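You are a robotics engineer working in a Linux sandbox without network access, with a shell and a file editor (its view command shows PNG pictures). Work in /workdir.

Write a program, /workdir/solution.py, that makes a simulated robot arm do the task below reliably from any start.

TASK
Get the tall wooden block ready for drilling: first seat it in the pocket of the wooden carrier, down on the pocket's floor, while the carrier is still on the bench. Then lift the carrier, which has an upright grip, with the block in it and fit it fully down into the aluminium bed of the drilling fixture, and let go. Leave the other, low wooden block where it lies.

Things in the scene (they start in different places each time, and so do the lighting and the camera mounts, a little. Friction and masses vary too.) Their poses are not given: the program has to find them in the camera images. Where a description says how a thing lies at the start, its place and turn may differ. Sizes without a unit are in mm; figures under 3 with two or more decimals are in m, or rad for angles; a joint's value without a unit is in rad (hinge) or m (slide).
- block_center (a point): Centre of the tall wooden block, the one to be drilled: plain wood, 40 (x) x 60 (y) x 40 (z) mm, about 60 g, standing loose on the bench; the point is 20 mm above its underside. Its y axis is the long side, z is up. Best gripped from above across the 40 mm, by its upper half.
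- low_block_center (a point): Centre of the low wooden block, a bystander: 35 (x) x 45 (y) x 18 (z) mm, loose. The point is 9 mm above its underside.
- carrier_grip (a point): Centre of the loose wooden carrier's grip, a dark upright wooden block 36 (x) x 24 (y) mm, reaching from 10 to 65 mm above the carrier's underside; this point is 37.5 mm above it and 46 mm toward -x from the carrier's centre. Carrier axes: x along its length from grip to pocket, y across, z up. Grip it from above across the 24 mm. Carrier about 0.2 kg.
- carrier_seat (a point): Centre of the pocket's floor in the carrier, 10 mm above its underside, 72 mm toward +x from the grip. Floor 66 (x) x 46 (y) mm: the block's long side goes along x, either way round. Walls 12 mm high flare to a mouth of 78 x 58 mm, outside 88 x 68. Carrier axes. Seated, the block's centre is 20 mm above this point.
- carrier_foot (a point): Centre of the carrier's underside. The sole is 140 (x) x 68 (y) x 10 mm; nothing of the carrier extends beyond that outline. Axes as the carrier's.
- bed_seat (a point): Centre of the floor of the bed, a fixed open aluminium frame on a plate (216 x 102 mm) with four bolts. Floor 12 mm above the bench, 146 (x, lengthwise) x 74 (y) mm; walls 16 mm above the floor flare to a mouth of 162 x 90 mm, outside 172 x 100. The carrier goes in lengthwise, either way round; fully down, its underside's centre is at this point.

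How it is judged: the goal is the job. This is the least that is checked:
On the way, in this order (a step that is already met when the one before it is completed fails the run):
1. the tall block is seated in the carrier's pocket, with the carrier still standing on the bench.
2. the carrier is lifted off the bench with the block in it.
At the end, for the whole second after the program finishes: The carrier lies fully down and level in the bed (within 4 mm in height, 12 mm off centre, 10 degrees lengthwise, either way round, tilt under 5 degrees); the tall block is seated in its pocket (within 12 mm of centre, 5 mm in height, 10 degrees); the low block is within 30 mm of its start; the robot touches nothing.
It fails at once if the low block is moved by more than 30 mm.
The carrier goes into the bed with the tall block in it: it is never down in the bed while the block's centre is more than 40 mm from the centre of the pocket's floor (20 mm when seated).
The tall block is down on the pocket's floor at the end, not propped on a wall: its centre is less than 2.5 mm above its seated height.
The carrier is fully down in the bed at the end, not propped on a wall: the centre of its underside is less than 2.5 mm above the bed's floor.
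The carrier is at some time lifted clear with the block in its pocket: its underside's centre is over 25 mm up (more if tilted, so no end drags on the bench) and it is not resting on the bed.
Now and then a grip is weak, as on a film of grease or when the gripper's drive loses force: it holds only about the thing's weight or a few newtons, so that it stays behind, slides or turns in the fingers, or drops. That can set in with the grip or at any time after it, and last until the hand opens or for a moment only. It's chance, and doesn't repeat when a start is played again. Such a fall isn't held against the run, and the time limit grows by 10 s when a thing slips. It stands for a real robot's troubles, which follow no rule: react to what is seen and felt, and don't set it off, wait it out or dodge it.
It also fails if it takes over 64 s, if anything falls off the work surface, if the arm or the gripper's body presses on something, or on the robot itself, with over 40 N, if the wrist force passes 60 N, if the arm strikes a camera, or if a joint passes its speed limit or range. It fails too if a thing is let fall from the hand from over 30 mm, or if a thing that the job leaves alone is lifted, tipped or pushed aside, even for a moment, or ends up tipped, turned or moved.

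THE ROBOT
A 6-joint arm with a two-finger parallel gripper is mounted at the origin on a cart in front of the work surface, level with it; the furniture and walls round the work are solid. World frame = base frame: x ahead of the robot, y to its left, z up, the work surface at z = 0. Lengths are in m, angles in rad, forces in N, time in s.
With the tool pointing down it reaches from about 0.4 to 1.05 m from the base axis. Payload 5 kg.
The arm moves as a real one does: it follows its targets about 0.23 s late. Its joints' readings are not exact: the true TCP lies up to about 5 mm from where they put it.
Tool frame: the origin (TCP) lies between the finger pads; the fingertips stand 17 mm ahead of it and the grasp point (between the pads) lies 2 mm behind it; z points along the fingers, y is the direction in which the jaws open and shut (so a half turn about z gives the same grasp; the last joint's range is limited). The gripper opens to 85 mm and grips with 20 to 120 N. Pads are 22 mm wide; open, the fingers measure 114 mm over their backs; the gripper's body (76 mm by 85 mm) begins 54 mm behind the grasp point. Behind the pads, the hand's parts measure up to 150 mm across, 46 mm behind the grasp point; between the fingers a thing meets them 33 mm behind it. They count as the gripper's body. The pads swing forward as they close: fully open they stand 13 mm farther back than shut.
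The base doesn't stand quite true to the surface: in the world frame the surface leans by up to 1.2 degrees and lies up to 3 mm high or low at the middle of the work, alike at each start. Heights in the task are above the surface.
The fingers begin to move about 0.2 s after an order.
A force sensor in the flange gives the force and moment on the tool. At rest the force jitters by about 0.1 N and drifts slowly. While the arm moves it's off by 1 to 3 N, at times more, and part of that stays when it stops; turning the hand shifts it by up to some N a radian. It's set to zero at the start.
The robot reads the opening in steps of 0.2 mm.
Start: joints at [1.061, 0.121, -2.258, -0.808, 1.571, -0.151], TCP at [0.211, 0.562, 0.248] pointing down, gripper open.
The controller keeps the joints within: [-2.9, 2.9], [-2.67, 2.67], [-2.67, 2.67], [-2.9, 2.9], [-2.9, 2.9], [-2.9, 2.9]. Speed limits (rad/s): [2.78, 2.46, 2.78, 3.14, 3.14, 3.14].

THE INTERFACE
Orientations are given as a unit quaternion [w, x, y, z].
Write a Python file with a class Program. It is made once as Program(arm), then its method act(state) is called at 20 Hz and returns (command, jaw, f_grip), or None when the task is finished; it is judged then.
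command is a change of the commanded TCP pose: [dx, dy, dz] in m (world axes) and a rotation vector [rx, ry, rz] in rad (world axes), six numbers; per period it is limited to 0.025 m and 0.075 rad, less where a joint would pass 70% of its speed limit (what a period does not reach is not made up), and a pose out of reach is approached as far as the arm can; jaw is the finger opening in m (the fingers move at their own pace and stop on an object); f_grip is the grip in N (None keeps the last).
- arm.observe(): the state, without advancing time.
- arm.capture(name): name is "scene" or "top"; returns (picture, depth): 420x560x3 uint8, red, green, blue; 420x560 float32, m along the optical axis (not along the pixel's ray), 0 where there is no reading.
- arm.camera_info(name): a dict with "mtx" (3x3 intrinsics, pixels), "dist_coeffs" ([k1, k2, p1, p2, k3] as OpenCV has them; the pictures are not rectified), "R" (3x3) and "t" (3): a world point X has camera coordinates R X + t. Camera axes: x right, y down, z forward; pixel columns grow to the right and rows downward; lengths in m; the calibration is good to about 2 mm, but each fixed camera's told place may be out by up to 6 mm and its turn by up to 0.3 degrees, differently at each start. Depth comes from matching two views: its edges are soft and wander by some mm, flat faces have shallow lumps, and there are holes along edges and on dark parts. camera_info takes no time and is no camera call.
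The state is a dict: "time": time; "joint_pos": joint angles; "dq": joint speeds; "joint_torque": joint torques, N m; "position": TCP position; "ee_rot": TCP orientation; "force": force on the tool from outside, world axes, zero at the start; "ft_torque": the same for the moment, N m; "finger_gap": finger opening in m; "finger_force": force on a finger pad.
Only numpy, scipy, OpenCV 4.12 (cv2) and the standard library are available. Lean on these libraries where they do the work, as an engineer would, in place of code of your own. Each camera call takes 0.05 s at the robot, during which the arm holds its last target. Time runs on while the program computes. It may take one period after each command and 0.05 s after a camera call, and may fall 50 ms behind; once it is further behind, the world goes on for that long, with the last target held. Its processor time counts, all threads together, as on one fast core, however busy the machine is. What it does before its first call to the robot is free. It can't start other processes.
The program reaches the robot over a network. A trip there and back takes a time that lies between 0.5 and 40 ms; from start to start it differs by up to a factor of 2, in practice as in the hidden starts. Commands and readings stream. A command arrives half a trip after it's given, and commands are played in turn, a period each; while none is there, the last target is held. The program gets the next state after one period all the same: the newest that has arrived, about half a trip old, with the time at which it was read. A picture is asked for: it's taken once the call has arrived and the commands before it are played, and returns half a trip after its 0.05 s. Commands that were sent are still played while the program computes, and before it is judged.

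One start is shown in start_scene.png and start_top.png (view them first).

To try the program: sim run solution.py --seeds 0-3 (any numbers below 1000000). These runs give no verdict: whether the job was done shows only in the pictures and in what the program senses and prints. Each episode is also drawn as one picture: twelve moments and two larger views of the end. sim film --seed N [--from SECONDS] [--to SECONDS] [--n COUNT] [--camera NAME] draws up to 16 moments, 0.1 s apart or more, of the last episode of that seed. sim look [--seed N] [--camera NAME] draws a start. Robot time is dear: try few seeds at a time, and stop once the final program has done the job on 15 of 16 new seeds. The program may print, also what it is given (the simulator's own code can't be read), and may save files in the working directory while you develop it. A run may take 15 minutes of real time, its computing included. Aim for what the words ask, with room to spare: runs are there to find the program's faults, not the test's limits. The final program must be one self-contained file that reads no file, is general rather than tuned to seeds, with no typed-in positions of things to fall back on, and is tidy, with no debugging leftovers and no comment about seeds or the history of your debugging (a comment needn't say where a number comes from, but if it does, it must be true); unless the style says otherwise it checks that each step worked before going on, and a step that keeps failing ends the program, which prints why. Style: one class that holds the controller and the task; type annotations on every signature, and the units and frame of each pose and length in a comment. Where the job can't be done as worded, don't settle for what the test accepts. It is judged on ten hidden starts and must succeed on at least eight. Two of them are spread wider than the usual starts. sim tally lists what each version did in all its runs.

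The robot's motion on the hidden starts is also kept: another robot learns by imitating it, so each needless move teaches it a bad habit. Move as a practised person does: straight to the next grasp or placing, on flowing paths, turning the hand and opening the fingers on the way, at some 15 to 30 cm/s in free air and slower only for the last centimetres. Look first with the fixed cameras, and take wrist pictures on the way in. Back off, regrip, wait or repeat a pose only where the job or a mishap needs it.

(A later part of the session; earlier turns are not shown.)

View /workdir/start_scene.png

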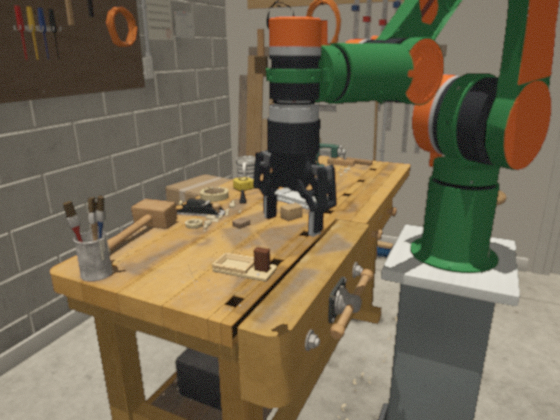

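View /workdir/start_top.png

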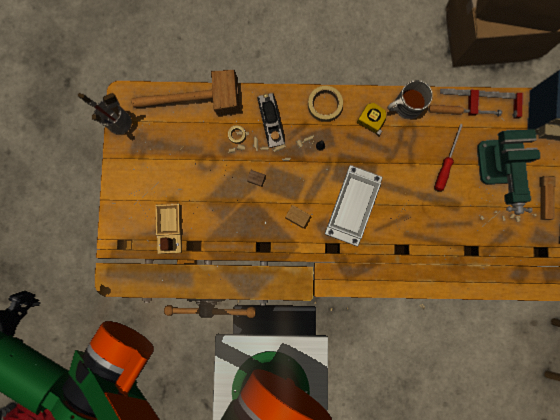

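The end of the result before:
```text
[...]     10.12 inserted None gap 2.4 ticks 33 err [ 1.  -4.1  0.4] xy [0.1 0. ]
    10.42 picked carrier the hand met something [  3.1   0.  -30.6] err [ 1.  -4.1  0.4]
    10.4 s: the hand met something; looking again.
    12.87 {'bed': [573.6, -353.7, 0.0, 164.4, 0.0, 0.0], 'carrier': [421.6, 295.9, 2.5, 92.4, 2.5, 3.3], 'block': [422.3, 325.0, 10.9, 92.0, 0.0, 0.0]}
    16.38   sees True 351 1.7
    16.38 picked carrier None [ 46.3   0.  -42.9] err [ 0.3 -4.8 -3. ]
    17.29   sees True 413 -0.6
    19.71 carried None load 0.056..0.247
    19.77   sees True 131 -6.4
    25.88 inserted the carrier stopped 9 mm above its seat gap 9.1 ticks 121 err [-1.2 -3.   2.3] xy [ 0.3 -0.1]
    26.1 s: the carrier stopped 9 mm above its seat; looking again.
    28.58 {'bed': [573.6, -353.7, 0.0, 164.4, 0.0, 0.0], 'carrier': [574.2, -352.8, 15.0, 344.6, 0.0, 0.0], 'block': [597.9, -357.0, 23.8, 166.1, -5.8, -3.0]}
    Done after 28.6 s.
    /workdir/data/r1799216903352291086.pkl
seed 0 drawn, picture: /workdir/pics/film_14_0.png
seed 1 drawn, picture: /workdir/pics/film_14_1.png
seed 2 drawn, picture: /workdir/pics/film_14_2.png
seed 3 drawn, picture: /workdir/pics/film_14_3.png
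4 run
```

View /workdir/pics/film_14_2.png

```bash
cd /workdir; cat > dev/lg.py <<'E'
import pickle,sys,numpy as np
np.set_printoptions(precision=1,suppress=True,linewidth=200,floatmode='fixed')
d=pickle.load(open(sys.argv[1],'rb')); a,b=map(float,sys.argv[2:4]); k=int(sys.argv[4]) if len(sys.argv)>4 else 1
for l in d['log'][::k]:
    if a<=l['time']<=b: print('%.2f'%l['time'],l['tag'][:9],l['target'][:3]*1e3,l['hand'][:3]*1e3,'rz %.1f'%(l['position'][2]*1e3),l['force'],'%.3f'%l['load'],'%.1f %.1f'%(l['finger_gap']*1e3,l['finger_force']))
E
python3 dev/lg.py data/r1799216909087578648.pkl 3.3 5.8; echo;  python3 dev/lg.py data/r1799216909087578648.pkl 13.5 16.2; echo; python3 dev/lg.py data/r1799216910375396540.pkl 14.3 25.3
```

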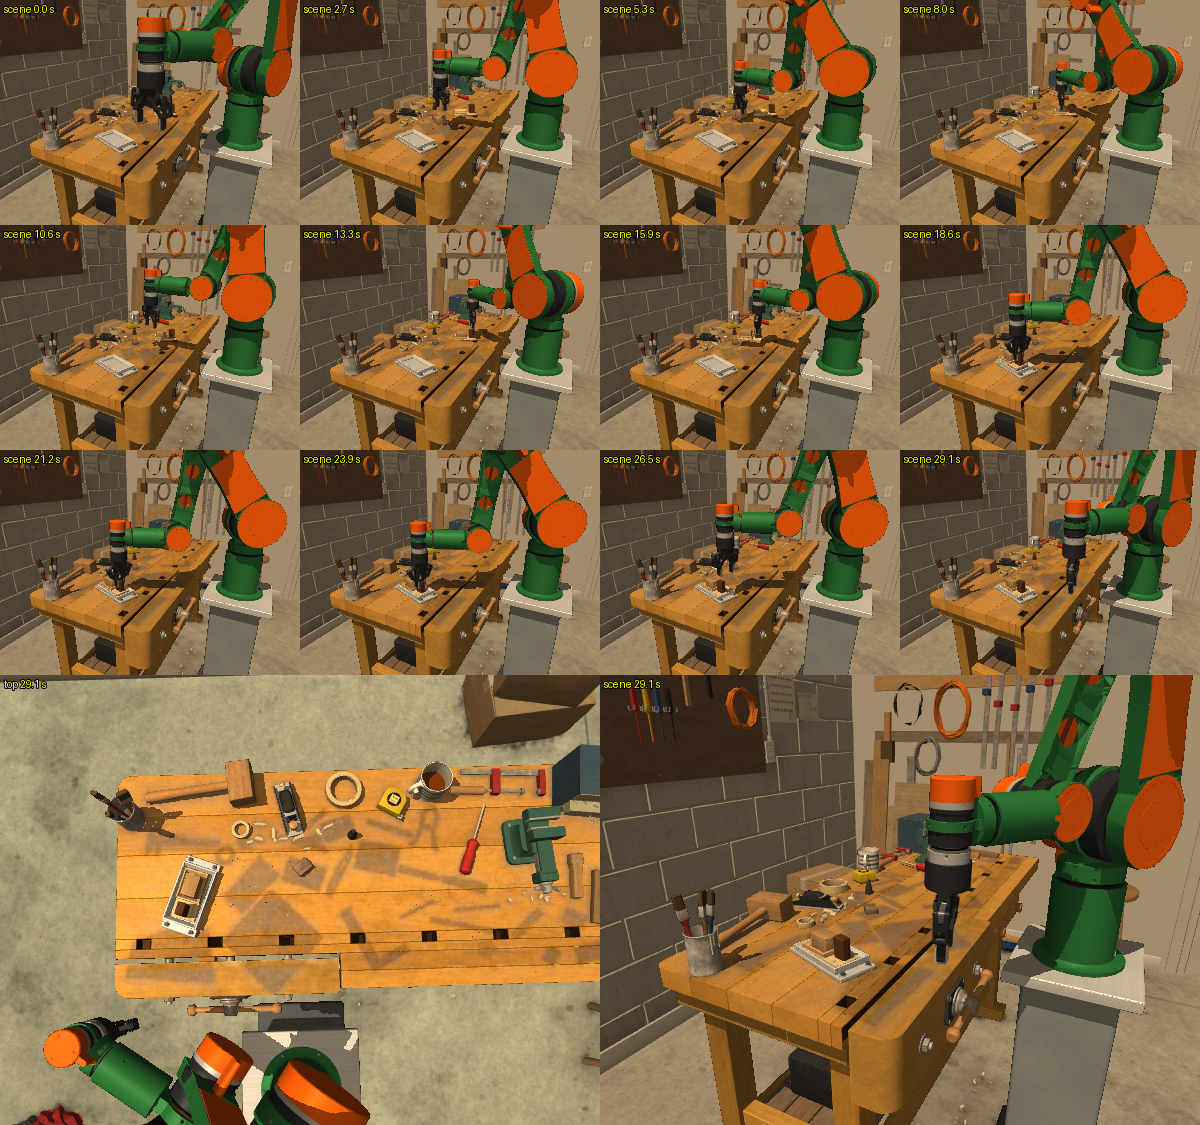

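```text
3.33 pick bloc [613.0 -46.7 105.6] [573.9  10.4 122.9] rz 124.1 [ 6.3 -5.1 -0.5] 0.002 67.9 0.0
3.38 pick bloc [617.3 -53.0 101.9] [581.1  -0.4 120.3] rz 121.6 [ 5.2 -4.9 -0.6] -0.004 67.9 0.0
3.42 pick bloc [620.3 -57.6  97.9] [588.1 -11.0 117.6] rz 119.0 [ 5.3 -5.1 -0.1] -0.007 67.9 0.0
3.48 pick bloc [622.1 -60.4  93.5] [594.8 -21.1 114.9] rz 116.5 [ 5.8 -4.6 -0.3] -0.011 67.9 0.0
3.52 pick bloc [623.1 -61.9  88.8] [601.0 -30.4 112.0] rz 113.8 [ 6.7 -4.7 -0.9] 0.002 67.9 0.0
3.58 pick bloc [623.5 -62.5  84.0] [606.4 -38.7 108.9] rz 110.7 [ 6.1 -5.5 -0.4] 0.003 67.9 0.0
3.62 pick bloc [623.6 -62.6  79.0] [610.8 -45.6 105.2] rz 107.2 [ 5.9 -6.3 -1.3] -0.003 67.9 0.0
3.67 pick bloc [623.6 -62.6  74.0] [614.4 -51.2 101.4] rz 103.5 [ 5.5 -5.1 -0.1] -0.014 67.9 0.0
3.73 pick bloc [623.6 -62.6  69.0] [617.0 -55.4  97.4] rz 99.5 [ 5.5 -5.8 -0.4] -0.026 67.9 0.0
3.77 pick bloc [623.6 -62.6  64.1] [622.9 -61.2  91.0] rz 95.1 [ 6.2 -6.4  0.3] -0.023 67.9 0.0
3.89 pick bloc [623.6 -62.6  59.4] [623.5 -61.9  85.9] rz 83.7 [ 6.4 -5.3 -0.6] -0.018 67.9 0.0
3.94 pick bloc [623.6 -62.6  54.9] [623.7 -62.0  81.1] rz 78.8 [ 5.3 -4.7 -1.2] -0.010 67.9 0.0
3.99 pick bloc [623.6 -62.6  50.8] [623.9 -62.0  76.9] rz 74.7 [ 5.6 -4.3  0.3] -0.007 67.9 0.0
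4.04 pick bloc [623.6 -62.6  47.0] [624.1 -62.1  73.3] rz 71.1 [ 6.0 -4.6  0.2] -0.007 67.9 0.0
4.09 pick bloc [623.6 -62.6  43.6] [624.4 -62.1  69.6] rz 67.4 [ 6.0 -4.7  0.1] -0.004 67.9 0.0
4.14 pick bloc [623.6 -62.6  40.7] [624.4 -62.1  65.4] rz 63.2 [ 5.9 -5.8  0.0] -0.012 67.9 0.0
4.19 pick bloc [623.6 -62.6  38.4] [624.2 -62.0  60.6] rz 58.3 [ 5.9 -5.5 -0.1] -0.012 67.9 0.0
4.24 pick bloc [623.6 -62.6  36.6] [623.8 -62.0  55.5] rz 53.3 [ 6.4 -6.0  0.7] -0.014 67.9 0.0
4.29 pick bloc [623.6 -62.6  35.4] [623.4 -62.0  50.6] rz 48.4 [ 5.8 -5.1 -0.7] -0.012 67.9 0.0
4.34 pick bloc [623.6 -62.6  34.6] [623.1 -62.0  46.2] rz 44.0 [ 5.1 -5.5 -1.5] -0.013 67.9 0.0
4.39 pick bloc [623.6 -62.6  34.2] [622.9 -62.1  42.7] rz 40.4 [ 5.3 -5.2 -1.0] -0.011 67.9 0.0
4.44 pick bloc [623.6 -62.6  34.0] [622.8 -62.2  40.0] rz 37.8 [ 6.3 -5.5 -0.7] -0.005 67.9 0.0
4.49 pick bloc [623.6 -62.6  34.0] [622.9 -62.2  38.1] rz 35.9 [ 6.1 -5.1 -0.4] -0.008 67.9 0.0
4.54 pick bloc [623.6 -62.6  34.0] [623.1 -62.3  37.0] rz 34.8 [ 5.9 -5.3  0.1] -0.008 67.9 0.0
4.59 pick bloc [623.6 -62.6  34.0] [623.4 -62.4  36.4] rz 34.2 [ 6.2 -5.3 -0.2] -0.007 67.9 0.0
4.64 pick bloc [623.6 -62.6  34.0] [623.6 -62.5  36.2] rz 33.9 [ 5.9 -5.7  0.1] -0.001 67.9 0.0
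4.69 pick bloc [623.6 -62.6  34.0] [623.9 -62.6  36.1] rz 33.9 [ 5.5 -5.4  0.1] -0.002 67.9 0.0
4.74 pick bloc [623.6 -62.6  34.0] [624.1 -62.6  36.0] rz 33.8 [ 5.5 -5.4  0.2] -0.007 67.9 0.0
4.79 pick bloc [623.6 -62.6  34.0] [624.2 -62.7  36.0] rz 33.8 [ 5.5 -5.5 -0.2] -0.009 64.6 0.0
4.84 pick bloc [623.6 -62.6  34.0] [624.2 -62.7  35.8] rz 33.6 [ 5.7 -5.0  0.2] -0.007 57.5 0.0
4.89 carry blo [624.1 -63.7  30.1] [624.7 -63.8  31.4] rz 33.4 [ 5.8 -5.2 -0.4] -0.001 50.0 0.0
5.02 carry blo [624.1 -63.7  30.5] [624.9 -63.8  31.5] rz 33.2 [ 4.0 -5.0  3.4] 0.070 39.2 49.8
5.07 carry blo [624.1 -63.7  31.4] [624.9 -63.9  31.4] rz 33.2 [ 1.8 -5.0 13.0] 0.259 39.2 51.0
5.12 carry blo [624.1 -63.7  33.0] [625.0 -63.9  31.5] rz 33.2 [ 1.5 -4.7 13.3] 0.460 39.2 51.0
5.17 carry blo [624.1 -63.7  35.7] [624.9 -63.9  31.4] rz 33.1 [ 6.1 -6.1  3.8] 0.323 39.2 50.9
5.22 carry blo [624.1 -63.7  39.5] [624.9 -63.8  31.4] rz 33.1 [ 7.0 -5.7  4.7] 0.058 39.2 50.8
5.27 carry blo [624.1 -63.7  44.3] [624.7 -63.8  31.3] rz 33.0 [ 5.9 -5.7 -0.2] -0.152 39.9 9.5
5.32 carry blo [624.1 -63.8  49.8] [624.6 -63.8  31.6] rz 33.3 [ 5.7 -5.5 -1.5] -0.089 39.9 3.3
5.37 carry blo [624.0 -64.5  55.6] [624.5 -63.8  32.7] rz 34.5 [ 6.0 -5.2 -0.8] -0.009 39.9 2.7
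5.42 carry blo [623.6 -66.3  61.1] [624.4 -63.8  34.9] rz 36.6 [ 5.6 -5.3 -1.6] -0.002 39.9 2.5
5.47 carry blo [623.0 -69.7  65.9] [624.1 -63.7  38.1] rz 39.8 [ 5.6 -5.2 -1.0] -0.003 39.9 2.2
5.52 carry blo [621.9 -75.2  69.7] [623.9 -63.8  42.4] rz 44.1 [ 5.5 -6.0 -0.8] -0.015 39.9 2.0
5.57 carry blo [620.5 -82.8  72.4] [623.9 -64.3  47.6] rz 49.4 [ 5.5 -5.4 -0.7] -0.019 39.9 1.5
5.62 carry blo [618.6 -92.5  74.1] [624.1 -65.5  53.5] rz 55.3 [ 5.1 -4.3 -0.3] -0.016 39.9 1.7
5.67 carry blo [618.6 -92.5  74.1] [624.3 -67.7  59.5] rz 61.3 [ 7.4 -4.8  0.5] -0.007 34.6 0.0
5.72 carry blo [618.6 -92.5  74.1] [624.2 -71.3  65.0] rz 66.8 [ 7.1 -5.0 -0.1] -0.005 26.7 0.0
5.77 carry blo [618.6 -92.5  74.1] [623.8 -76.2  69.5] rz 71.4 [ 6.0 -4.9  0.0] 0.001 18.8 0.0

13.50 carry blo [ 589.4 -247.7   76.7] [ 603.6 -176.4   76.2] rz 80.1 [ 5.8 -4.3 -1.0] 0.017 39.0 55.8
13.55 carry blo [ 586.9 -260.4   76.6] [ 601.1 -189.0   76.3] rz 80.3 [ 5.9 -4.6 -1.4] 0.012 39.0 55.8
13.60 carry blo [ 584.5 -272.5   76.4] [ 598.4 -201.6   76.2] rz 80.3 [ 6.0 -5.1 -1.4] 0.008 39.0 55.8
13.65 carry blo [ 582.4 -283.6   75.8] [ 595.3 -214.0   75.8] rz 80.0 [ 5.1 -5.0 -1.9] 0.012 39.0 55.8
13.70 carry blo [ 580.5 -293.1   74.7] [ 592.2 -226.4   75.4] rz 79.7 [ 6.0 -5.3 -1.5] 0.023 39.0 55.8
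13.75 carry blo [ 579.1 -300.6   73.2] [ 589.4 -238.8   75.0] rz 79.5 [ 6.0 -4.6 -0.9] 0.027 39.0 55.8
13.80 carry blo [ 578.0 -305.9   71.4] [ 586.9 -251.0   74.8] rz 79.4 [ 5.5 -6.3  0.0] 0.021 39.0 55.8
13.85 carry blo [ 577.4 -309.3   69.4] [ 584.6 -262.8   74.6] rz 79.3 [ 5.3 -4.9  0.3] 0.017 39.0 55.8
13.90 carry blo [ 577.0 -311.0   67.6] [ 582.6 -273.7   74.1] rz 78.9 [ 4.5 -5.9 -0.6] 0.021 39.0 55.8
13.95 carry blo [ 576.9 -311.7   66.0] [ 580.8 -283.3   73.3] rz 78.2 [ 4.0 -5.5 -0.1] 0.027 39.0 55.8
14.00 carry blo [ 576.9 -311.8   64.7] [ 579.5 -291.3   72.2] rz 77.2 [ 6.5 -5.0 -0.2] 0.036 39.0 55.8
14.05 insert bl [ 576.9 -311.8   63.8] [ 577.6 -300.1   70.4] rz 75.8 [ 5.4 -5.0 -0.7] 0.040 39.0 55.8
14.17 insert bl [ 576.9 -311.8   63.0] [ 577.2 -302.6   68.8] rz 72.1 [ 5.9 -5.1 -0.1] 0.049 39.0 55.8
14.22 insert bl [ 576.9 -311.8   62.2] [ 576.9 -304.2   67.4] rz 70.8 [ 5.7 -5.5 -0.9] 0.050 39.0 55.8
14.27 insert bl [ 576.9 -311.8   61.5] [ 576.8 -305.3   66.5] rz 69.8 [ 5.1 -5.5 -0.7] 0.047 39.0 55.8
14.32 insert bl [ 576.9 -311.8   60.7] [ 576.9 -306.5   65.8] rz 69.2 [ 5.4 -4.9 -0.4] 0.046 39.0 55.8
14.37 insert bl [ 576.9 -311.8   60.0] [ 577.2 -307.7   65.3] rz 68.7 [ 5.6 -5.0 -0.6] 0.040 39.0 55.8
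14.42 insert bl [ 576.9 -311.8   59.2] [ 577.4 -308.8   64.6] rz 68.1 [ 6.3 -5.1 -0.3] 0.048 39.0 55.8
14.47 insert bl [ 576.9 -311.8   58.5] [ 577.5 -309.7   63.9] rz 67.3 [ 6.2 -5.8 -0.5] 0.051 39.0 55.8
14.52 insert bl [ 576.9 -311.8   57.7] [ 577.5 -310.4   63.0] rz 66.4 [ 5.8 -5.3 -0.5] 0.051 39.0 55.8
14.57 insert bl [ 576.9 -311.8   57.0] [ 577.4 -310.8   62.0] rz 65.5 [ 5.7 -5.9 -0.4] 0.051 39.0 55.8
14.62 insert bl [ 576.9 -311.8   56.2] [ 577.2 -311.0   61.0] rz 64.5 [ 6.0 -5.8 -0.9] 0.052 39.0 55.8
14.67 insert bl [ 576.9 -311.8   55.5] [ 577.1 -311.1   60.1] rz 63.6 [ 6.1 -5.4 -0.9] 0.058 39.0 55.8
14.72 insert bl [ 576.9 -311.8   54.7] [ 577.0 -311.3   59.3] rz 62.7 [ 5.9 -5.4 -1.0] 0.057 39.0 55.8
14.77 insert bl [ 576.9 -311.8   54.0] [ 576.9 -311.4   58.5] rz 61.9 [ 6.3 -4.9 -0.9] 0.058 39.0 55.8
14.82 insert bl [ 576.9 -311.8   53.2] [ 576.9 -311.5   57.8] rz 61.2 [ 5.9 -5.3 -0.9] 0.054 39.0 55.8
14.87 insert bl [ 576.9 -311.8   52.5] [ 577.0 -311.6   57.0] rz 60.5 [ 5.8 -5.3 -1.1] 0.050 39.0 55.8
14.92 insert bl [ 576.9 -311.8   51.7] [ 577.0 -311.6   56.3] rz 59.7 [ 6.5 -5.9 -1.1] 0.048 39.0 55.8
14.97 insert bl [ 576.9 -311.8   51.0] [ 577.0 -311.7   55.5] rz 59.0 [ 5.9 -5.4 -0.5] 0.046 39.0 55.8
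15.02 insert bl [ 576.9 -311.8   50.2] [ 576.9 -311.7   54.8] rz 58.2 [ 5.6 -5.4 -1.0] 0.041 39.0 55.8
15.07 insert bl [ 576.9 -311.8   49.5] [ 576.9 -311.7   54.0] rz 57.4 [ 5.7 -5.3 -0.6] 0.039 39.0 55.8
15.12 insert bl [ 576.9 -311.8   48.7] [ 576.9 -311.7   53.2] rz 56.6 [ 5.6 -5.4 -0.5] 0.044 39.0 55.8
15.17 insert bl [ 576.9 -311.8   48.0] [ 576.9 -311.8   52.4] rz 55.9 [ 4.9 -5.4 -0.4] 0.051 39.0 55.8
15.22 insert bl [ 576.9 -311.8   47.3] [ 576.9 -311.8   51.6] rz 55.1 [ 5.8 -5.6 -0.4] 0.056 39.0 55.8
15.27 insert bl [ 576.9 -311.8   46.7] [ 576.9 -311.8   50.9] rz 54.3 [ 5.8 -5.7 -0.3] 0.057 39.0 55.8
15.32 insert bl [ 576.9 -311.8   46.1] [ 576.9 -311.8   50.1] rz 53.6 [ 6.0 -5.9 -0.4] 0.059 39.0 55.8
15.37 insert bl [ 576.9 -311.8   45.6] [ 576.9 -311.8   49.4] rz 52.8 [ 5.6 -4.5 -0.1] 0.062 39.0 55.8
15.42 insert bl [ 576.9 -311.8   45.2] [ 576.9 -311.8   48.7] rz 52.1 [ 4.8 -4.6  0.5] 0.062 39.0 55.9
15.47 insert bl [ 576.9 -311.8   44.9] [ 576.9 -311.8   48.0] rz 51.4 [ 5.5 -4.4  0.2] 0.075 39.0 55.9
15.52 insert bl [ 576.9 -311.8   44.6] [ 576.9 -311.7   47.3] rz 50.8 [ 4.9 -4.9  0.5] 0.075 39.0 55.8
15.57 insert bl [ 576.9 -311.8   44.3] [ 576.9 -311.7   46.7] rz 50.2 [ 5.8 -4.5  0.6] 0.085 39.0 55.9
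15.62 insert bl [ 576.9 -311.8   44.0] [ 576.8 -311.7   46.2] rz 49.7 [ 6.5 -5.2 -0.3] 0.074 39.0 55.8
15.67 insert bl [ 576.9 -311.8   43.7] [ 576.8 -311.7   45.7] rz 49.2 [ 6.5 -4.7 -1.1] 0.071 39.0 55.8
15.72 insert bl [ 576.9 -311.8   43.4] [ 576.8 -311.7   45.4] rz 48.8 [ 7.1 -3.6  2.3] 0.064 39.0 56.2
15.77 release [ 576.9 -311.8   45.2] [ 577.0 -311.8   45.2] rz 48.6 [ 5.8 -1.6  6.9] 0.148 39.0 56.7
15.82 release [ 576.9 -311.8   45.2] [ 577.1 -311.9   45.1] rz 48.5 [ 4.1 -0.5 10.2] 0.331 39.0 57.1
15.87 release [ 576.9 -311.8   45.2] [ 577.2 -312.0   45.0] rz 48.4 [ 3.1  1.1 13.3] 0.578 39.0 57.5
15.92 release [ 576.9 -311.8   45.2] [ 577.2 -312.0   44.9] rz 48.4 [ 2.6  0.7 13.7] 0.768 39.0 57.5
15.97 release [ 576.9 -311.8   45.2] [ 577.2 -312.0   44.9] rz 48.4 [ 3.0  0.9 13.7] 0.857 39.0 57.5
16.02 pick carr [ 576.8 -311.8   45.2] [ 577.2 -312.0   44.8] rz 48.3 [ 5.7 -4.8 -0.5] 0.610 42.6 0.0
16.07 pick carr [ 576.5 -311.9   45.2] [ 577.1 -311.9   44.8] rz 48.2 [ 6.3 -5.2 -0.6] 0.335 49.9 0.0
16.12 look [ 576.5 -311.9   45.3] [ 577.0 -311.9   44.7] rz 48.1 [ 6.0 -4.8 -0.4] 0.060 57.1 0.0
16.17 look [ 576.5 -311.9   45.6] [ 577.0 -311.9   44.7] rz 48.2 [ 6.1 -4.9 -0.3] 0.058 64.4 0.0

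14.34 carry car [ 438.2 -200.4   43.6] [ 441.5 -200.3   45.0] rz 51.0 [-4.7  4.0 39.5] 0.021 23.5 55.9
14.45 carry car [ 438.2 -200.4   44.0] [ 441.8 -200.5   45.2] rz 51.2 [-4.6 -1.8 17.2] 0.177 22.8 98.0
14.50 carry car [ 438.2 -200.4   44.8] [ 441.8 -200.5   45.2] rz 51.2 [-6.8 -1.6 16.7] 0.392 22.8 97.9
14.55 carry car [ 438.2 -200.4   46.4] [ 441.8 -200.5   45.2] rz 51.2 [-6.7 -1.2 16.5] 0.585 22.8 97.9
14.60 carry car [ 438.2 -200.4   48.9] [ 441.8 -200.5   45.2] rz 51.2 [-6.3 -1.4 17.1] 0.641 22.8 98.0
14.65 carry car [ 438.2 -200.4   52.5] [ 441.8 -200.5   45.2] rz 51.2 [-4.0 -2.8 16.3] 0.574 22.8 98.1
14.70 carry car [ 438.2 -200.4   57.0] [ 441.7 -200.4   45.2] rz 51.3 [-0.2 -2.1  4.8] 0.348 22.8 96.6
14.75 carry car [ 438.2 -200.4   62.2] [ 441.6 -200.3   45.5] rz 51.5 [-0.1 -1.5 -3.6] 0.171 22.8 97.0
14.80 carry car [ 438.2 -200.3   67.9] [ 441.4 -200.2   46.3] rz 52.4 [-1.5 -1.4 -4.4] 0.053 22.8 97.0
14.85 carry car [ 438.3 -199.6   73.7] [ 441.0 -200.0   48.2] rz 54.3 [-0.9 -1.4 -4.3] 0.096 22.8 97.0
14.90 carry car [ 438.5 -197.8   78.9] [ 440.7 -199.7   51.3] rz 57.3 [-0.8 -1.2 -4.1] 0.095 22.8 97.0
14.95 carry car [ 438.9 -194.4   83.4] [ 440.6 -199.6   55.5] rz 61.5 [-1.1 -1.3 -3.9] 0.104 22.8 97.0
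15.00 carry car [ 439.6 -188.9   87.0] [ 440.8 -199.5   60.5] rz 66.5 [-1.8 -0.9 -3.5] 0.104 22.8 97.0
15.05 carry car [ 440.5 -181.2   89.5] [ 441.2 -199.3   66.1] rz 72.1 [-1.0 -0.9 -3.2] 0.110 22.8 97.0
15.10 carry car [ 441.6 -171.5   91.1] [ 442.0 -198.5   72.0] rz 78.0 [-2.6 -1.0 -3.1] 0.103 22.8 97.0
15.15 carry car [ 443.0 -160.2   91.9] [ 442.9 -196.7   77.7] rz 83.7 [-1.4 -2.0 -2.4] 0.109 22.8 97.0
15.20 carry car [ 444.5 -147.7   92.3] [ 443.9 -193.5   82.9] rz 88.8 [-0.8 -1.5 -3.3] 0.114 22.8 97.1
15.25 carry car [ 446.0 -134.7   92.3] [ 445.1 -188.5   87.2] rz 93.2 [-1.3 -2.1 -3.5] 0.128 22.8 97.1
15.30 carry car [ 447.5 -121.6   92.3] [ 446.3 -181.8   90.6] rz 96.5 [-1.2 -1.8 -2.2] 0.137 22.8 97.1
15.35 carry car [ 449.1 -108.4   92.3] [ 447.5 -173.3   92.9] rz 98.7 [-1.5 -2.1 -2.2] 0.129 22.8 97.1
15.40 carry car [450.6 -95.2  92.3] [ 448.8 -163.2   94.2] rz 99.9 [-0.8 -2.7 -1.6] 0.126 22.8 97.1
15.45 carry car [452.1 -82.0  92.3] [ 449.8 -151.9   94.6] rz 100.2 [-1.6 -2.5 -1.6] 0.108 22.8 97.0
15.50 carry car [453.6 -68.8  92.3] [ 450.9 -139.7   94.4] rz 99.9 [-2.0 -1.1 -3.4] 0.098 22.8 97.0
15.55 carry car [455.1 -55.6  92.3] [ 452.1 -127.2   94.2] rz 99.5 [-1.3 -1.5 -2.5] 0.091 22.8 97.0
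15.60 carry car [456.6 -42.4  92.3] [ 453.4 -114.4   94.0] rz 99.2 [-1.7 -2.0 -2.7] 0.090 22.8 97.1
15.65 carry car [458.1 -29.1  92.3] [ 454.7 -101.4   93.8] rz 98.9 [-1.0 -1.2 -3.2] 0.097 22.8 97.1
15.70 carry car [459.6 -15.9  92.3] [456.1 -88.4  93.7] rz 98.7 [-1.1 -1.9 -2.1] 0.094 22.8 97.1
15.75 carry car [461.0  -2.7  92.3] [457.6 -75.3  93.7] rz 98.5 [-2.3 -0.7 -2.7] 0.090 22.8 97.1
15.80 carry car [462.5  10.5  92.3] [459.1 -62.2  93.7] rz 98.5 [-1.0 -0.5 -2.4] 0.092 22.8 97.1
15.85 carry car [463.9  23.8  92.3] [460.6 -49.1  93.9] rz 98.5 [-1.4 -1.3 -1.9] 0.085 22.8 97.1
15.90 carry car [465.3  37.0  92.3] [461.8 -35.8  94.0] rz 98.5 [-0.9 -0.6 -2.8] 0.096 22.8 97.2
15.95 carry car [466.8  50.2  92.3] [462.8 -22.5  94.0] rz 98.4 [-0.4 -2.1 -2.3] 0.099 22.8 97.2
16.00 carry car [468.2  63.5  92.3] [463.8  -9.3  94.0] rz 98.2 [-2.2 -2.9 -3.0] 0.098 22.8 97.2
16.05 carry car [469.6  76.7  92.3] [465.2   3.9  94.0] rz 98.1 [-1.8 -1.7 -2.9] 0.096 22.8 97.2
16.10 carry car [470.9  89.9  92.3] [466.7  17.1  94.1] rz 98.1 [-2.2 -0.7 -3.1] 0.080 22.8 97.2
16.15 carry car [472.3 103.1  92.3] [468.3  30.2  94.2] rz 98.0 [-1.9 -2.5 -3.8] 0.083 22.8 97.2
16.20 carry car [473.7 116.3  92.3] [469.8  43.4  94.2] rz 98.0 [-1.6 -2.8 -3.6] 0.081 22.8 97.2
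16.25 carry car [475.0 129.6  92.3] [471.2  56.6  94.2] rz 97.8 [-1.6 -1.7 -2.9] 0.087 22.8 97.2
16.30 carry car [476.4 142.8  92.3] [472.6  69.8  94.2] rz 97.7 [-1.3 -0.8 -2.5] 0.096 22.8 97.2
16.35 carry car [477.7 156.0  92.3] [473.9  83.0  94.2] rz 97.6 [-0.4 -1.8 -2.1] 0.115 22.8 97.2
16.40 carry car [479.0 169.1  92.3] [475.3  96.2  94.2] rz 97.4 [-0.6 -2.0 -3.3] 0.130 22.8 97.2
16.45 carry car [480.4 182.3  92.3] [476.6 109.3  94.2] rz 97.3 [-2.0 -1.9 -3.7] 0.122 22.8 97.2
16.50 carry car [481.7 195.5  92.3] [478.0 122.5  94.2] rz 97.2 [-1.0 -1.9 -3.8] 0.117 22.8 97.2
16.55 carry car [483.0 208.7  92.3] [479.3 135.7  94.3] rz 97.1 [-1.5 -2.3 -2.9] 0.106 22.8 97.2
16.60 carry car [484.3 221.8  92.3] [480.7 148.9  94.3] rz 97.0 [-2.7 -2.3 -2.8] 0.101 22.8 97.2
16.65 carry car [485.6 235.0  92.3] [482.0 162.1  94.3] rz 96.9 [-1.4 -2.1 -3.1] 0.098 22.8 97.2
16.70 carry car [486.9 248.1  92.3] [483.3 175.2  94.3] rz 96.8 [-2.9 -1.7 -2.7] 0.086 22.8 97.2
16.75 carry car [488.1 261.1  92.3] [484.6 188.4  94.4] rz 96.7 [-3.1 -2.6 -2.5] 0.084 22.8 97.2
16.80 carry car [489.3 273.5  92.0] [485.9 201.5  94.4] rz 96.6 [-3.1 -1.6 -3.7] 0.064 22.8 97.2
16.85 carry car [490.4 284.9  91.4] [487.2 214.7  94.4] rz 96.5 [-1.9 -2.2 -3.1] 0.079 22.8 97.2
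16.90 carry car [491.4 294.5  90.3] [488.5 227.8  94.4] rz 96.4 [-2.9 -2.5 -0.6] 0.083 22.8 97.2
< truncated lines 154-165 >
...13.7  75.7] [496.6 308.5  84.2] rz 80.7 [-2.1 -2.1 -2.7] 0.102 22.8 97.2
17.68 insert ca [493.2 313.7  75.0] [496.7 309.8  82.9] rz 79.4 [-2.6 -1.5 -3.0] 0.102 22.8 97.2
17.73 insert ca [493.2 313.7  74.2] [496.7 311.0  81.3] rz 77.8 [-3.0 -1.6 -3.0] 0.095 22.8 97.2
17.77 insert ca [493.2 313.7  73.5] [496.5 312.0  79.5] rz 76.0 [-3.0 -1.5 -2.9] 0.081 22.8 97.2
17.82 insert ca [493.2 313.7  72.8] [496.2 312.6  77.8] rz 74.3 [-2.6 -0.7 -3.1] 0.082 22.8 97.2
17.88 insert ca [493.2 313.7  72.0] [496.0 313.0  76.4] rz 72.8 [-2.8 -1.3 -3.3] 0.085 22.8 97.2
17.93 insert ca [493.2 313.7  71.3] [495.8 313.3  75.3] rz 71.8 [-3.1 -1.4 -3.3] 0.086 22.8 97.2
17.98 insert ca [493.2 313.7  70.6] [495.8 313.5  74.6] rz 71.1 [-3.2 -2.1 -2.0] 0.070 22.8 97.0
18.02 insert ca [493.2 313.7  69.8] [495.9 313.5  74.1] rz 70.6 [-3.7 -3.2 -1.1] 0.051 22.8 96.9
18.07 insert ca [493.2 313.7  69.1] [496.1 313.6  73.7] rz 70.2 [-4.4 -4.0  0.2] 0.025 22.8 96.8
18.12 insert ca [493.2 313.7  73.2] [496.3 313.7  73.2] rz 69.7 [-5.7 -5.1  1.7] -0.023 22.8 96.8
18.18 insert ca [493.2 313.7  73.2] [496.4 313.7  72.7] rz 69.2 [-6.0 -7.0  3.8] -0.099 22.8 96.9
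18.23 insert ca [492.8 312.8  73.5] [496.5 313.6  72.0] rz 68.5 [-5.6 -7.8  5.6] -0.277 22.8 97.0
18.27 insert ca [492.4 311.8  73.7] [496.4 313.5  71.7] rz 68.1 [-4.5 -7.6  5.1] -0.481 22.8 96.9
18.32 insert ca [492.4 311.8  73.7] [496.5 313.4  71.8] rz 68.3 [-3.5 -8.1  3.1] -0.663 22.8 96.7
18.38 insert ca [492.4 311.8  73.7] [496.6 313.5  72.2] rz 68.7 [-4.6 -7.7  0.8] -0.593 22.8 96.8
18.43 insert ca [492.4 311.8  73.7] [496.7 313.6  72.8] rz 69.3 [-5.0 -6.2 -0.1] -0.413 22.8 97.0
18.48 insert ca [492.4 311.8  73.7] [496.9 313.7  73.6] rz 70.1 [-3.9 -3.9 -1.7] -0.199 22.8 97.2
18.52 insert ca [492.4 311.8  73.7] [496.9 313.6  74.2] rz 70.7 [-3.1 -2.2 -2.5] -0.113 22.8 97.5
18.57 insert ca [492.4 311.8  73.7] [496.7 313.6  74.5] rz 71.0 [-2.7 -1.4 -2.6] -0.071 22.8 97.6
18.62 insert ca [492.4 311.8  73.7] [496.3 313.4  74.5] rz 71.0 [-2.6 -1.4 -2.8] -0.021 22.8 97.7
18.68 insert ca [492.4 311.8  73.4] [495.9 313.2  74.5] rz 70.9 [-2.4 -1.7 -2.9] 0.035 22.8 97.8
18.73 insert ca [492.4 311.8  73.1] [495.7 312.9  74.3] rz 70.8 [-2.3 -1.0 -2.9] 0.082 22.8 97.8
18.77 insert ca [492.4 311.8  72.8] [495.5 312.7  74.2] rz 70.7 [-2.8 -0.5 -3.3] 0.091 22.8 97.8
18.82 insert ca [492.4 311.8  72.6] [495.5 312.6  74.1] rz 70.6 [-2.5 -0.9 -3.2] 0.088 22.8 97.8
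18.88 insert ca [492.4 311.8  72.3] [495.5 312.5  74.1] rz 70.6 [-2.7 -0.7 -3.2] 0.083 22.8 97.8
18.93 insert ca [492.4 311.8  72.0] [495.5 312.5  74.1] rz 70.6 [-2.5 -0.8 -3.4] 0.085 22.8 97.8
18.98 insert ca [492.4 311.8  71.7] [495.6 312.4  74.1] rz 70.6 [-2.5 -0.4 -3.2] 0.079 22.8 97.8
19.02 insert ca [492.4 311.8  71.4] [495.6 312.4  74.0] rz 70.5 [-2.8 -0.8 -3.0] 0.076 22.8 97.8
19.07 insert ca [492.4 311.8  71.1] [495.6 312.4  73.8] rz 70.2 [-2.9 -0.8 -3.4] 0.070 22.8 97.8
19.12 insert ca [492.4 311.8  70.8] [495.5 312.3  73.3] rz 69.8 [-2.6 -0.8 -3.0] 0.071 22.8 97.8
19.18 insert ca [492.4 311.8  70.5] [495.3 312.3  72.8] rz 69.2 [-3.2 -0.3 -3.1] 0.056 22.8 97.7
19.23 insert ca [492.4 311.8  70.2] [495.1 312.2  72.2] rz 68.7 [-2.9 -1.3 -2.1] 0.030 22.8 97.6
19.27 insert ca [492.4 311.8  69.9] [495.0 312.1  71.7] rz 68.2 [-3.2 -2.5 -1.7] -0.027 22.8 97.6
19.32 insert ca [492.4 311.8  69.6] [494.9 312.0  71.3] rz 67.8 [-3.4 -2.2 -0.7] -0.086 22.8 97.6
19.38 insert ca [492.4 311.8  69.3] [494.8 311.9  70.9] rz 67.4 [-3.2 -2.9 -0.8] -0.142 22.8 97.5
19.43 insert ca [492.4 311.8  69.0] [494.8 311.9  70.6] rz 67.1 [-3.4 -3.8 -0.2] -0.187 22.8 97.5
19.48 insert ca [492.4 311.8  68.7] [494.7 311.9  70.4] rz 66.8 [-3.4 -3.9  0.5] -0.226 22.8 97.5
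19.52 insert ca [492.4 311.8  70.1] [494.7 311.8  70.1] rz 66.6 [-3.7 -4.4  1.2] -0.276 22.8 97.5
19.57 insert ca [492.4 311.8  70.1] [494.6 311.8  69.8] rz 66.3 [-5.5 -4.9  1.7] -0.293 22.8 97.5
19.62 insert ca [491.8 311.0  70.3] [494.7 311.8  69.6] rz 66.0 [-6.6 -6.3  2.4] -0.295 22.8 97.5
19.68 insert ca [491.2 310.2  70.6] [494.7 311.9  69.4] rz 65.9 [-7.0 -6.7  3.1] -0.276 22.8 97.5
19.73 insert ca [491.2 310.2  70.6] [494.7 311.8  69.4] rz 65.9 [-6.9 -6.8  3.2] -0.263 22.8 97.5
19.77 insert ca [491.2 310.2  70.6] [494.8 311.8  69.5] rz 65.9 [-6.7 -6.0  2.8] -0.216 22.8 97.6
19.82 insert ca [491.2 310.2  70.6] [495.0 311.7  69.6] rz 66.1 [-6.7 -5.7  0.9] -0.107 22.8 97.5
19.88 insert ca [491.2 310.2  70.6] [495.1 311.5  69.9] rz 66.4 [-4.5 -4.7 -1.5] -0.055 22.8 97.3
19.93 insert ca [491.2 310.2  70.6] [495.1 311.3  70.1] rz 66.6 [-3.2 -3.3 -2.4] -0.067 22.8 97.4
19.98 insert ca [491.2 310.2  70.6] [494.9 311.2  70.3] rz 66.8 [-2.6 -2.4 -2.6] -0.113 22.8 97.5
20.02 insert ca [491.2 310.2  70.5] [494.7 311.1  70.5] rz 67.0 [-2.5 -1.3 -3.0] -0.082 22.8 97.7
20.07 insert ca [491.2 310.2  70.3] [494.5 311.0  70.6] rz 67.1 [-2.5 -1.2 -3.8] -0.003 22.8 97.8
20.12 insert ca [491.2 310.2  70.0] [494.3 311.0  70.7] rz 67.2 [-2.7 -1.1 -4.1] 0.054 22.8 97.8
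20.18 insert ca [491.2 310.2  69.7] [494.3 310.9  70.9] rz 67.3 [-3.0 -1.1 -4.0] 0.072 22.8 97.8
20.23 insert ca [491.2 310.2  69.4] [494.3 310.9  70.9] rz 67.4 [-2.8 -0.6 -4.2] 0.073 22.8 97.8
20.27 insert ca [491.2 310.2  69.1] [494.3 310.9  71.0] rz 67.5 [-2.9 -1.0 -4.0] 0.068 22.8 97.8
20.32 insert ca [491.2 310.2  68.8] [494.4 311.0  71.1] rz 67.6 [-2.8 -1.1 -3.7] 0.072 22.8 97.8
20.38 insert ca [491.2 310.2  68.5] [494.5 311.0  71.2] rz 67.7 [-2.8 -1.1 -4.3] 0.075 22.8 97.8
20.43 insert ca [491.2 310.2  68.2] [494.5 311.0  71.1] rz 67.6 [-2.9 -1.0 -3.4] 0.074 22.8 97.8
20.48 insert ca [491.2 310.2  67.9] [494.5 310.9  70.8] rz 67.3 [-2.5 -1.2 -3.6] 0.077 22.8 97.8
20.52 insert ca [491.2 310.2  67.6] [494.3 310.8  70.3] rz 66.8 [-3.0 -1.3 -4.1] 0.069 22.8 97.7
20.57 insert ca [491.2 310.2  67.3] [494.1 310.7  69.7] rz 66.2 [-2.8 -1.9 -3.4] 0.046 22.8 97.6
20.62 insert ca [491.2 310.2  67.0] [494.0 310.6  69.2] rz 65.6 [-3.4 -2.5 -2.5] -0.011 22.8 97.6
20.68 insert ca [491.2 310.2  66.7] [493.8 310.5  68.6] rz 65.1 [-3.3 -2.7 -1.5] -0.083 22.8 97.5
20.73 insert ca [491.2 310.2  66.4] [493.7 310.4  68.2] rz 64.7 [-3.2 -3.5 -0.9] -0.154 22.8 97.5
20.77 insert ca [491.2 310.2  66.1] [493.6 310.4  67.8] rz 64.3 [-4.0 -3.9 -0.0] -0.225 22.8 97.5
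20.82 insert ca [491.2 310.2  67.5] [493.5 310.3  67.5] rz 64.0 [-4.7 -4.6  1.0] -0.287 22.8 97.5
20.88 insert ca [491.2 310.2  67.5] [493.5 310.3  67.2] rz 63.7 [-4.2 -5.2  1.2] -0.340 22.8 97.5
20.93 insert ca [490.8 309.3  67.8] [493.4 310.2  67.0] rz 63.4 [-4.6 -5.2  1.9] -0.389 22.8 97.5
20.98 insert ca [490.4 308.4  68.0] [493.4 310.2  66.8] rz 63.3 [-5.6 -5.9  2.0] -0.377 22.8 97.5
21.02 insert ca [490.4 308.4  68.0] [493.4 310.3  66.9] rz 63.3 [-6.2 -5.8  2.0] -0.317 22.8 97.5
21.07 insert ca [490.4 308.4  68.0] [493.5 310.2  66.9] rz 63.4 [-6.2 -5.2  1.6] -0.190 22.8 97.6
21.12 insert ca [490.4 308.4  68.0] [493.7 310.1  67.1] rz 63.6 [-6.2 -5.2 -0.1] -0.067 22.8 97.5
21.18 insert ca [490.4 308.4  68.0] [494.0 309.9  67.4] rz 63.9 [-4.8 -3.9 -1.4] -0.000 22.8 97.4
21.23 insert ca [490.4 308.4  68.0] [494.1 309.7  67.7] rz 64.2 [-4.1 -3.2 -2.3] 0.003 22.8 97.5
21.27 insert ca [490.4 308.4  68.0] [494.1 309.5  67.9] rz 64.4 [-3.1 -1.5 -2.9] -0.022 22.8 97.7
21.32 insert ca [490.4 308.4  67.9] [493.9 309.4  68.1] rz 64.6 [-2.8 -1.0 -3.2] -0.002 22.8 97.8
21.38 insert ca [490.4 308.4  67.7] [493.7 309.3  68.2] rz 64.7 [-2.7 -0.6 -3.6] 0.042 22.8 97.8
21.43 insert ca [490.4 308.4  67.4] [493.5 309.2  68.3] rz 64.8 [-2.7 -0.8 -3.5] 0.076 22.8 97.8
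21.48 insert ca [490.4 308.4  67.1] [493.4 309.1  68.3] rz 64.8 [-2.8 -0.9 -3.4] 0.079 22.8 97.8
21.52 insert ca [490.4 308.4  66.8] [493.4 309.1  68.4] rz 64.9 [-2.9 -1.1 -3.4] 0.081 22.8 97.8
21.57 insert ca [490.4 308.4  66.5] [493.5 309.1  68.5] rz 65.0 [-2.9 -1.2 -3.7] 0.079 22.8 97.8
21.62 insert ca [490.4 308.4  66.2] [493.6 309.1  68.6] rz 65.1 [-2.5 -1.0 -3.4] 0.082 22.8 97.8
21.68 insert ca [490.4 308.4  65.9] [493.7 309.1  68.7] rz 65.2 [-2.4 -1.2 -3.2] 0.086 22.8 97.8
21.73 insert ca [490.4 308.4  65.6] [493.7 309.1  68.5] rz 65.0 [-2.4 -1.2 -3.3] 0.088 22.8 97.8
21.77 insert ca [490.4 308.4  65.3] [493.6 309.0  68.2] rz 64.7 [-2.7 -1.3 -3.1] 0.086 22.8 97.8
21.82 insert ca [490.4 308.4  65.0] [493.4 308.9  67.6] rz 64.1 [-2.1 -1.9 -3.2] 0.092 22.8 97.8
21.88 insert ca [490.4 308.4  64.7] [493.2 308.8  67.0] rz 63.5 [-2.0 -2.4 -2.8] 0.098 22.8 97.7
21.93 insert ca [490.4 308.4  64.4] [493.0 308.7  66.4] rz 62.9 [-2.5 -2.4 -2.5] 0.078 22.8 97.6
21.98 insert ca [490.4 308.4  64.1] [492.9 308.7  65.9] rz 62.4 [-2.6 -3.5 -1.6] 0.027 22.8 97.6
22.02 insert ca [490.4 308.4  63.8] [492.7 308.6  65.5] rz 62.0 [-3.1 -4.3 -1.0] -0.044 22.8 97.6
22.07 insert ca [490.4 308.4  63.5] [492.7 308.5  65.2] rz 61.6 [-2.6 -4.4 -1.2] -0.088 22.8 97.5
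22.12 insert ca [490.4 308.4  63.2] [492.6 308.4  64.8] rz 61.3 [-3.0 -4.0 -0.1] -0.129 22.8 97.5
22.18 insert ca [490.4 308.4  64.6] [492.6 308.4  64.6] rz 61.1 [-3.5 -4.4  0.6] -0.146 22.8 97.5
22.23 insert ca [490.4 308.4  64.6] [492.6 308.4  64.3] rz 60.8 [-4.6 -5.1  0.9] -0.130 22.8 97.5
22.27 insert ca [489.9 307.6  64.8] [492.7 308.4  64.1] rz 60.6 [-5.8 -6.0  2.3] -0.100 22.8 97.4
22.32 insert ca [489.3 306.8  65.1] [492.8 308.4  64.0] rz 60.5 [-6.3 -6.5  2.3] -0.061 22.8 97.4
22.38 insert ca [489.3 306.8  65.1] [492.9 308.4  64.0] rz 60.5 [-6.0 -6.6  1.4] -0.050 22.8 97.4
22.43 insert ca [489.3 306.8  65.1] [492.9 308.3  64.1] rz 60.6 [-5.9 -6.0  0.8] -0.038 22.8 97.6
22.48 insert ca [489.3 306.8  65.1] [493.1 308.2  64.2] rz 60.7 [-5.7 -5.7 -0.2] 0.007 22.8 97.5
22.52 insert ca [489.3 306.8  65.1] [493.2 308.1  64.4] rz 60.9 [-4.4 -4.8 -1.9] 0.047 22.8 97.4
22.57 insert ca [489.3 306.8  65.1] [493.2 307.9  64.7] rz 61.2 [-3.1 -3.9 -2.5] 0.065 22.8 97.5
22.62 insert ca [489.3 306.8  65.1] [493.1 307.7  65.0] rz 61.5 [-2.7 -2.7 -3.2] 0.048 22.8 97.7
22.68 insert ca [489.3 306.8  65.0] [492.9 307.6  65.2] rz 61.7 [-2.4 -2.2 -3.4] 0.056 22.8 97.8
22.73 insert ca [489.3 306.8  64.8] [492.7 307.4  65.3] rz 61.8 [-2.9 -1.7 -2.9] 0.078 22.8 97.8
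22.77 insert ca [489.3 306.8  64.5] [492.5 307.4  65.4] rz 61.9 [-2.6 -2.4 -2.9] 0.099 22.8 97.8
22.82 insert ca [489.3 306.8  64.2] [492.4 307.3  65.5] rz 62.0 [-2.2 -1.7 -3.2] 0.100 22.8 97.8
22.88 insert ca [489.3 306.8  63.9] [492.4 307.3  65.5] rz 62.1 [-2.9 -1.4 -3.3] 0.100 22.8 97.8
22.93 insert ca [489.3 306.8  63.6] [492.5 307.3  65.6] rz 62.1 [-2.7 -1.7 -3.2] 0.094 22.8 97.8
22.98 insert ca [489.3 306.8  63.3] [492.6 307.3  65.8] rz 62.3 [-2.4 -1.6 -2.5] 0.088 22.8 97.8
23.02 insert ca [489.3 306.8  63.0] [492.7 307.4  65.8] rz 62.3 [-2.7 -1.3 -2.6] 0.088 22.8 97.8
23.07 insert ca [489.3 306.8  62.7] [492.7 307.4  65.6] rz 62.1 [-2.7 -1.5 -2.7] 0.086 22.8 97.8
23.12 insert ca [489.3 306.8  62.4] [492.5 307.3  65.3] rz 61.8 [-3.3 -1.7 -2.0] 0.079 22.8 97.8
23.18 insert ca [489.3 306.8  62.1] [492.4 307.2  64.7] rz 61.2 [-2.8 -1.4 -2.8] 0.079 22.8 97.8
23.23 insert ca [489.3 306.8  61.8] [492.1 307.1  64.1] rz 60.6 [-2.7 -1.4 -2.4] 0.077 22.8 97.8
23.27 insert ca [489.3 306.8  61.5] [491.9 307.0  63.5] rz 60.0 [-3.1 -1.4 -2.8] 0.084 22.8 97.8
23.32 insert ca [489.3 306.8  61.2] [491.7 306.9  63.0] rz 59.5 [-3.0 -1.2 -3.1] 0.081 22.8 97.8
23.38 insert ca [489.3 306.8  60.9] [491.6 306.9  62.5] rz 59.0 [-2.9 -0.9 -2.4] 0.079 22.8 97.8
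23.43 insert ca [489.3 306.8  60.6] [491.4 306.9  62.1] rz 58.6 [-3.2 -1.4 -2.6] 0.070 22.8 97.8
23.48 insert ca [489.3 306.8  60.3] [491.4 306.8  61.8] rz 58.3 [-3.3 -1.6 -2.4] 0.069 22.8 97.8
23.52 insert ca [489.3 306.8  60.0] [491.3 306.8  61.5] rz 58.0 [-3.4 -1.8 -2.3] 0.068 22.8 97.8
23.57 insert ca [489.3 306.8  59.7] [491.4 306.9  61.3] rz 57.8 [-3.0 -1.5 -2.3] 0.075 22.8 97.8
23.62 insert ca [489.3 306.8  59.4] [491.6 306.9  61.2] rz 57.7 [-3.0 -1.2 -2.8] 0.074 22.8 97.8
23.68 insert ca [489.3 306.8  59.1] [491.8 307.0  61.0] rz 57.5 [-3.0 -1.1 -2.3] 0.077 22.8 97.8
23.73 insert ca [489.3 306.8  58.8] [492.0 307.1  60.8] rz 57.3 [-4.1 -2.6 -2.5] 0.069 22.8 97.5
23.77 insert ca [489.3 306.8  60.6] [492.1 307.1  60.6] rz 57.1 [-5.0 -3.0  5.7] 0.184 22.8 98.6
23.82 insert ca [489.3 306.8  60.6] [492.3 307.2  60.5] rz 57.0 [-8.0 -3.8 12.5] 0.455 22.8 99.4
23.88 insert ca [488.4 306.3  60.8] [492.5 307.3  60.5] rz 57.0 [-9.4 -4.5 18.1] 0.824 22.8 99.9
23.93 insert ca [487.5 305.9  61.1] [492.5 307.3  60.5] rz 57.0 [-9.8 -4.4 18.0] 1.085 22.8 100.0
23.98 insert ca [487.5 305.9  61.1] [492.5 307.3  60.5] rz 57.0 [-8.7 -4.8 13.9] 1.140 22.8 99.8
24.02 insert ca [487.5 305.9  61.1] [492.5 307.3  60.6] rz 57.1 [-6.5 -4.8  3.1] 0.931 22.8 97.8
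24.07 insert ca [487.5 305.9  61.1] [492.5 307.3  60.7] rz 57.2 [-3.9 -4.1 -2.2] 0.613 22.8 97.0
24.12 insert ca [487.5 305.9  61.1] [492.3 307.1  60.9] rz 57.4 [-2.4 -3.0 -1.9] 0.276 22.8 97.3
24.18 insert ca [487.5 305.9  61.1] [491.9 307.0  61.0] rz 57.5 [-2.0 -1.4 -2.2] 0.129 22.8 97.8
24.23 insert ca [487.5 305.9  61.1] [491.5 306.8  61.2] rz 57.7 [-2.1 -1.4 -2.0] 0.086 22.8 97.7
24.27 insert ca [487.5 305.9  61.0] [491.1 306.6  61.4] rz 57.9 [-2.2 -1.5 -2.4] 0.108 22.8 97.7
24.32 insert ca [487.5 305.9  60.8] [490.9 306.5  61.5] rz 58.0 [-2.6 -1.2 -2.4] 0.106 22.8 97.7
24.38 insert ca [487.5 305.9  60.5] [490.8 306.5  61.6] rz 58.1 [-2.1 -1.7 -2.5] 0.108 22.8 97.7
24.43 insert ca [487.5 305.9  60.2] [490.7 306.4  61.6] rz 58.1 [-2.6 -1.6 -2.1] 0.104 22.8 97.7
24.48 insert ca [487.5 305.9  59.9] [490.7 306.4  61.6] rz 58.1 [-2.3 -1.6 -2.5] 0.106 22.8 97.7
24.52 insert ca [487.5 305.9  59.6] [490.7 306.4  61.6] rz 58.1 [-2.4 -1.6 -2.6] 0.100 22.8 97.7
24.57 insert ca [487.5 305.9  59.3] [490.8 306.5  61.7] rz 58.2 [-2.1 -1.8 -2.3] 0.104 22.8 97.7
24.62 insert ca [487.5 305.9  59.0] [490.8 306.5  61.7] rz 58.2 [-2.0 -1.6 -2.0] 0.107 22.8 97.7
24.68 insert ca [487.5 305.9  58.7] [490.8 306.5  61.5] rz 58.0 [-2.1 -2.0 -2.1] 0.112 22.8 97.7
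24.73 insert ca [487.5 305.9  58.4] [490.7 306.4  61.2] rz 57.7 [-2.4 -1.8 -2.5] 0.109 22.8 97.7
24.77 insert ca [487.5 305.9  60.7] [490.5 306.4  60.7] rz 57.2 [-1.3 -0.7  5.5] 0.072 22.8 99.0
24.82 insert ca [487.5 305.9  60.7] [490.7 306.4  60.5] rz 57.0 [-4.6 -1.1 19.4] 0.249 22.8 100.7
24.88 insert ca [487.5 305.9  60.7] [490.7 306.5  60.5] rz 57.0 [-8.0 -1.3 28.7] 0.652 22.8 101.8
24.93 insert ca [487.5 305.9  60.7] [490.7 306.5  60.5] rz 57.0 [-8.3 -1.5 26.6] 1.101 22.8 101.9
24.98 insert ca [487.5 305.9  60.7] [490.7 306.5  60.5] rz 57.0 [-7.1 -2.3 19.5] 1.250 22.8 100.6
25.02 insert ca [487.5 305.9  60.6] [490.7 306.4  60.6] rz 57.1 [-4.7 -1.6 14.0] 1.043 22.8 100.0
25.07 release [487.5 305.9  60.6] [490.6 306.4  60.6] rz 57.1 [-3.3 -1.6  7.5] 0.732 22.8 99.2
25.12 release [487.5 305.9  60.6] [490.6 306.4  60.7] rz 57.2 [-2.0 -0.8  3.6] 0.438 22.8 98.6
25.18 release [487.5 305.9  60.6] [490.5 306.4  60.7] rz 57.2 [-1.7 -0.7  1.2] 0.234 22.8 98.4
25.23 release [487.5 305.9  60.6] [490.5 306.4  60.7] rz 57.2 [-1.6 -0.8  1.8] 0.094 22.8 98.4
25.27 release [487.5 305.9  60.6] [490.5 306.3  60.7] rz 57.2 [-1.5 -1.2  1.6] 0.025 22.8 98.4
```

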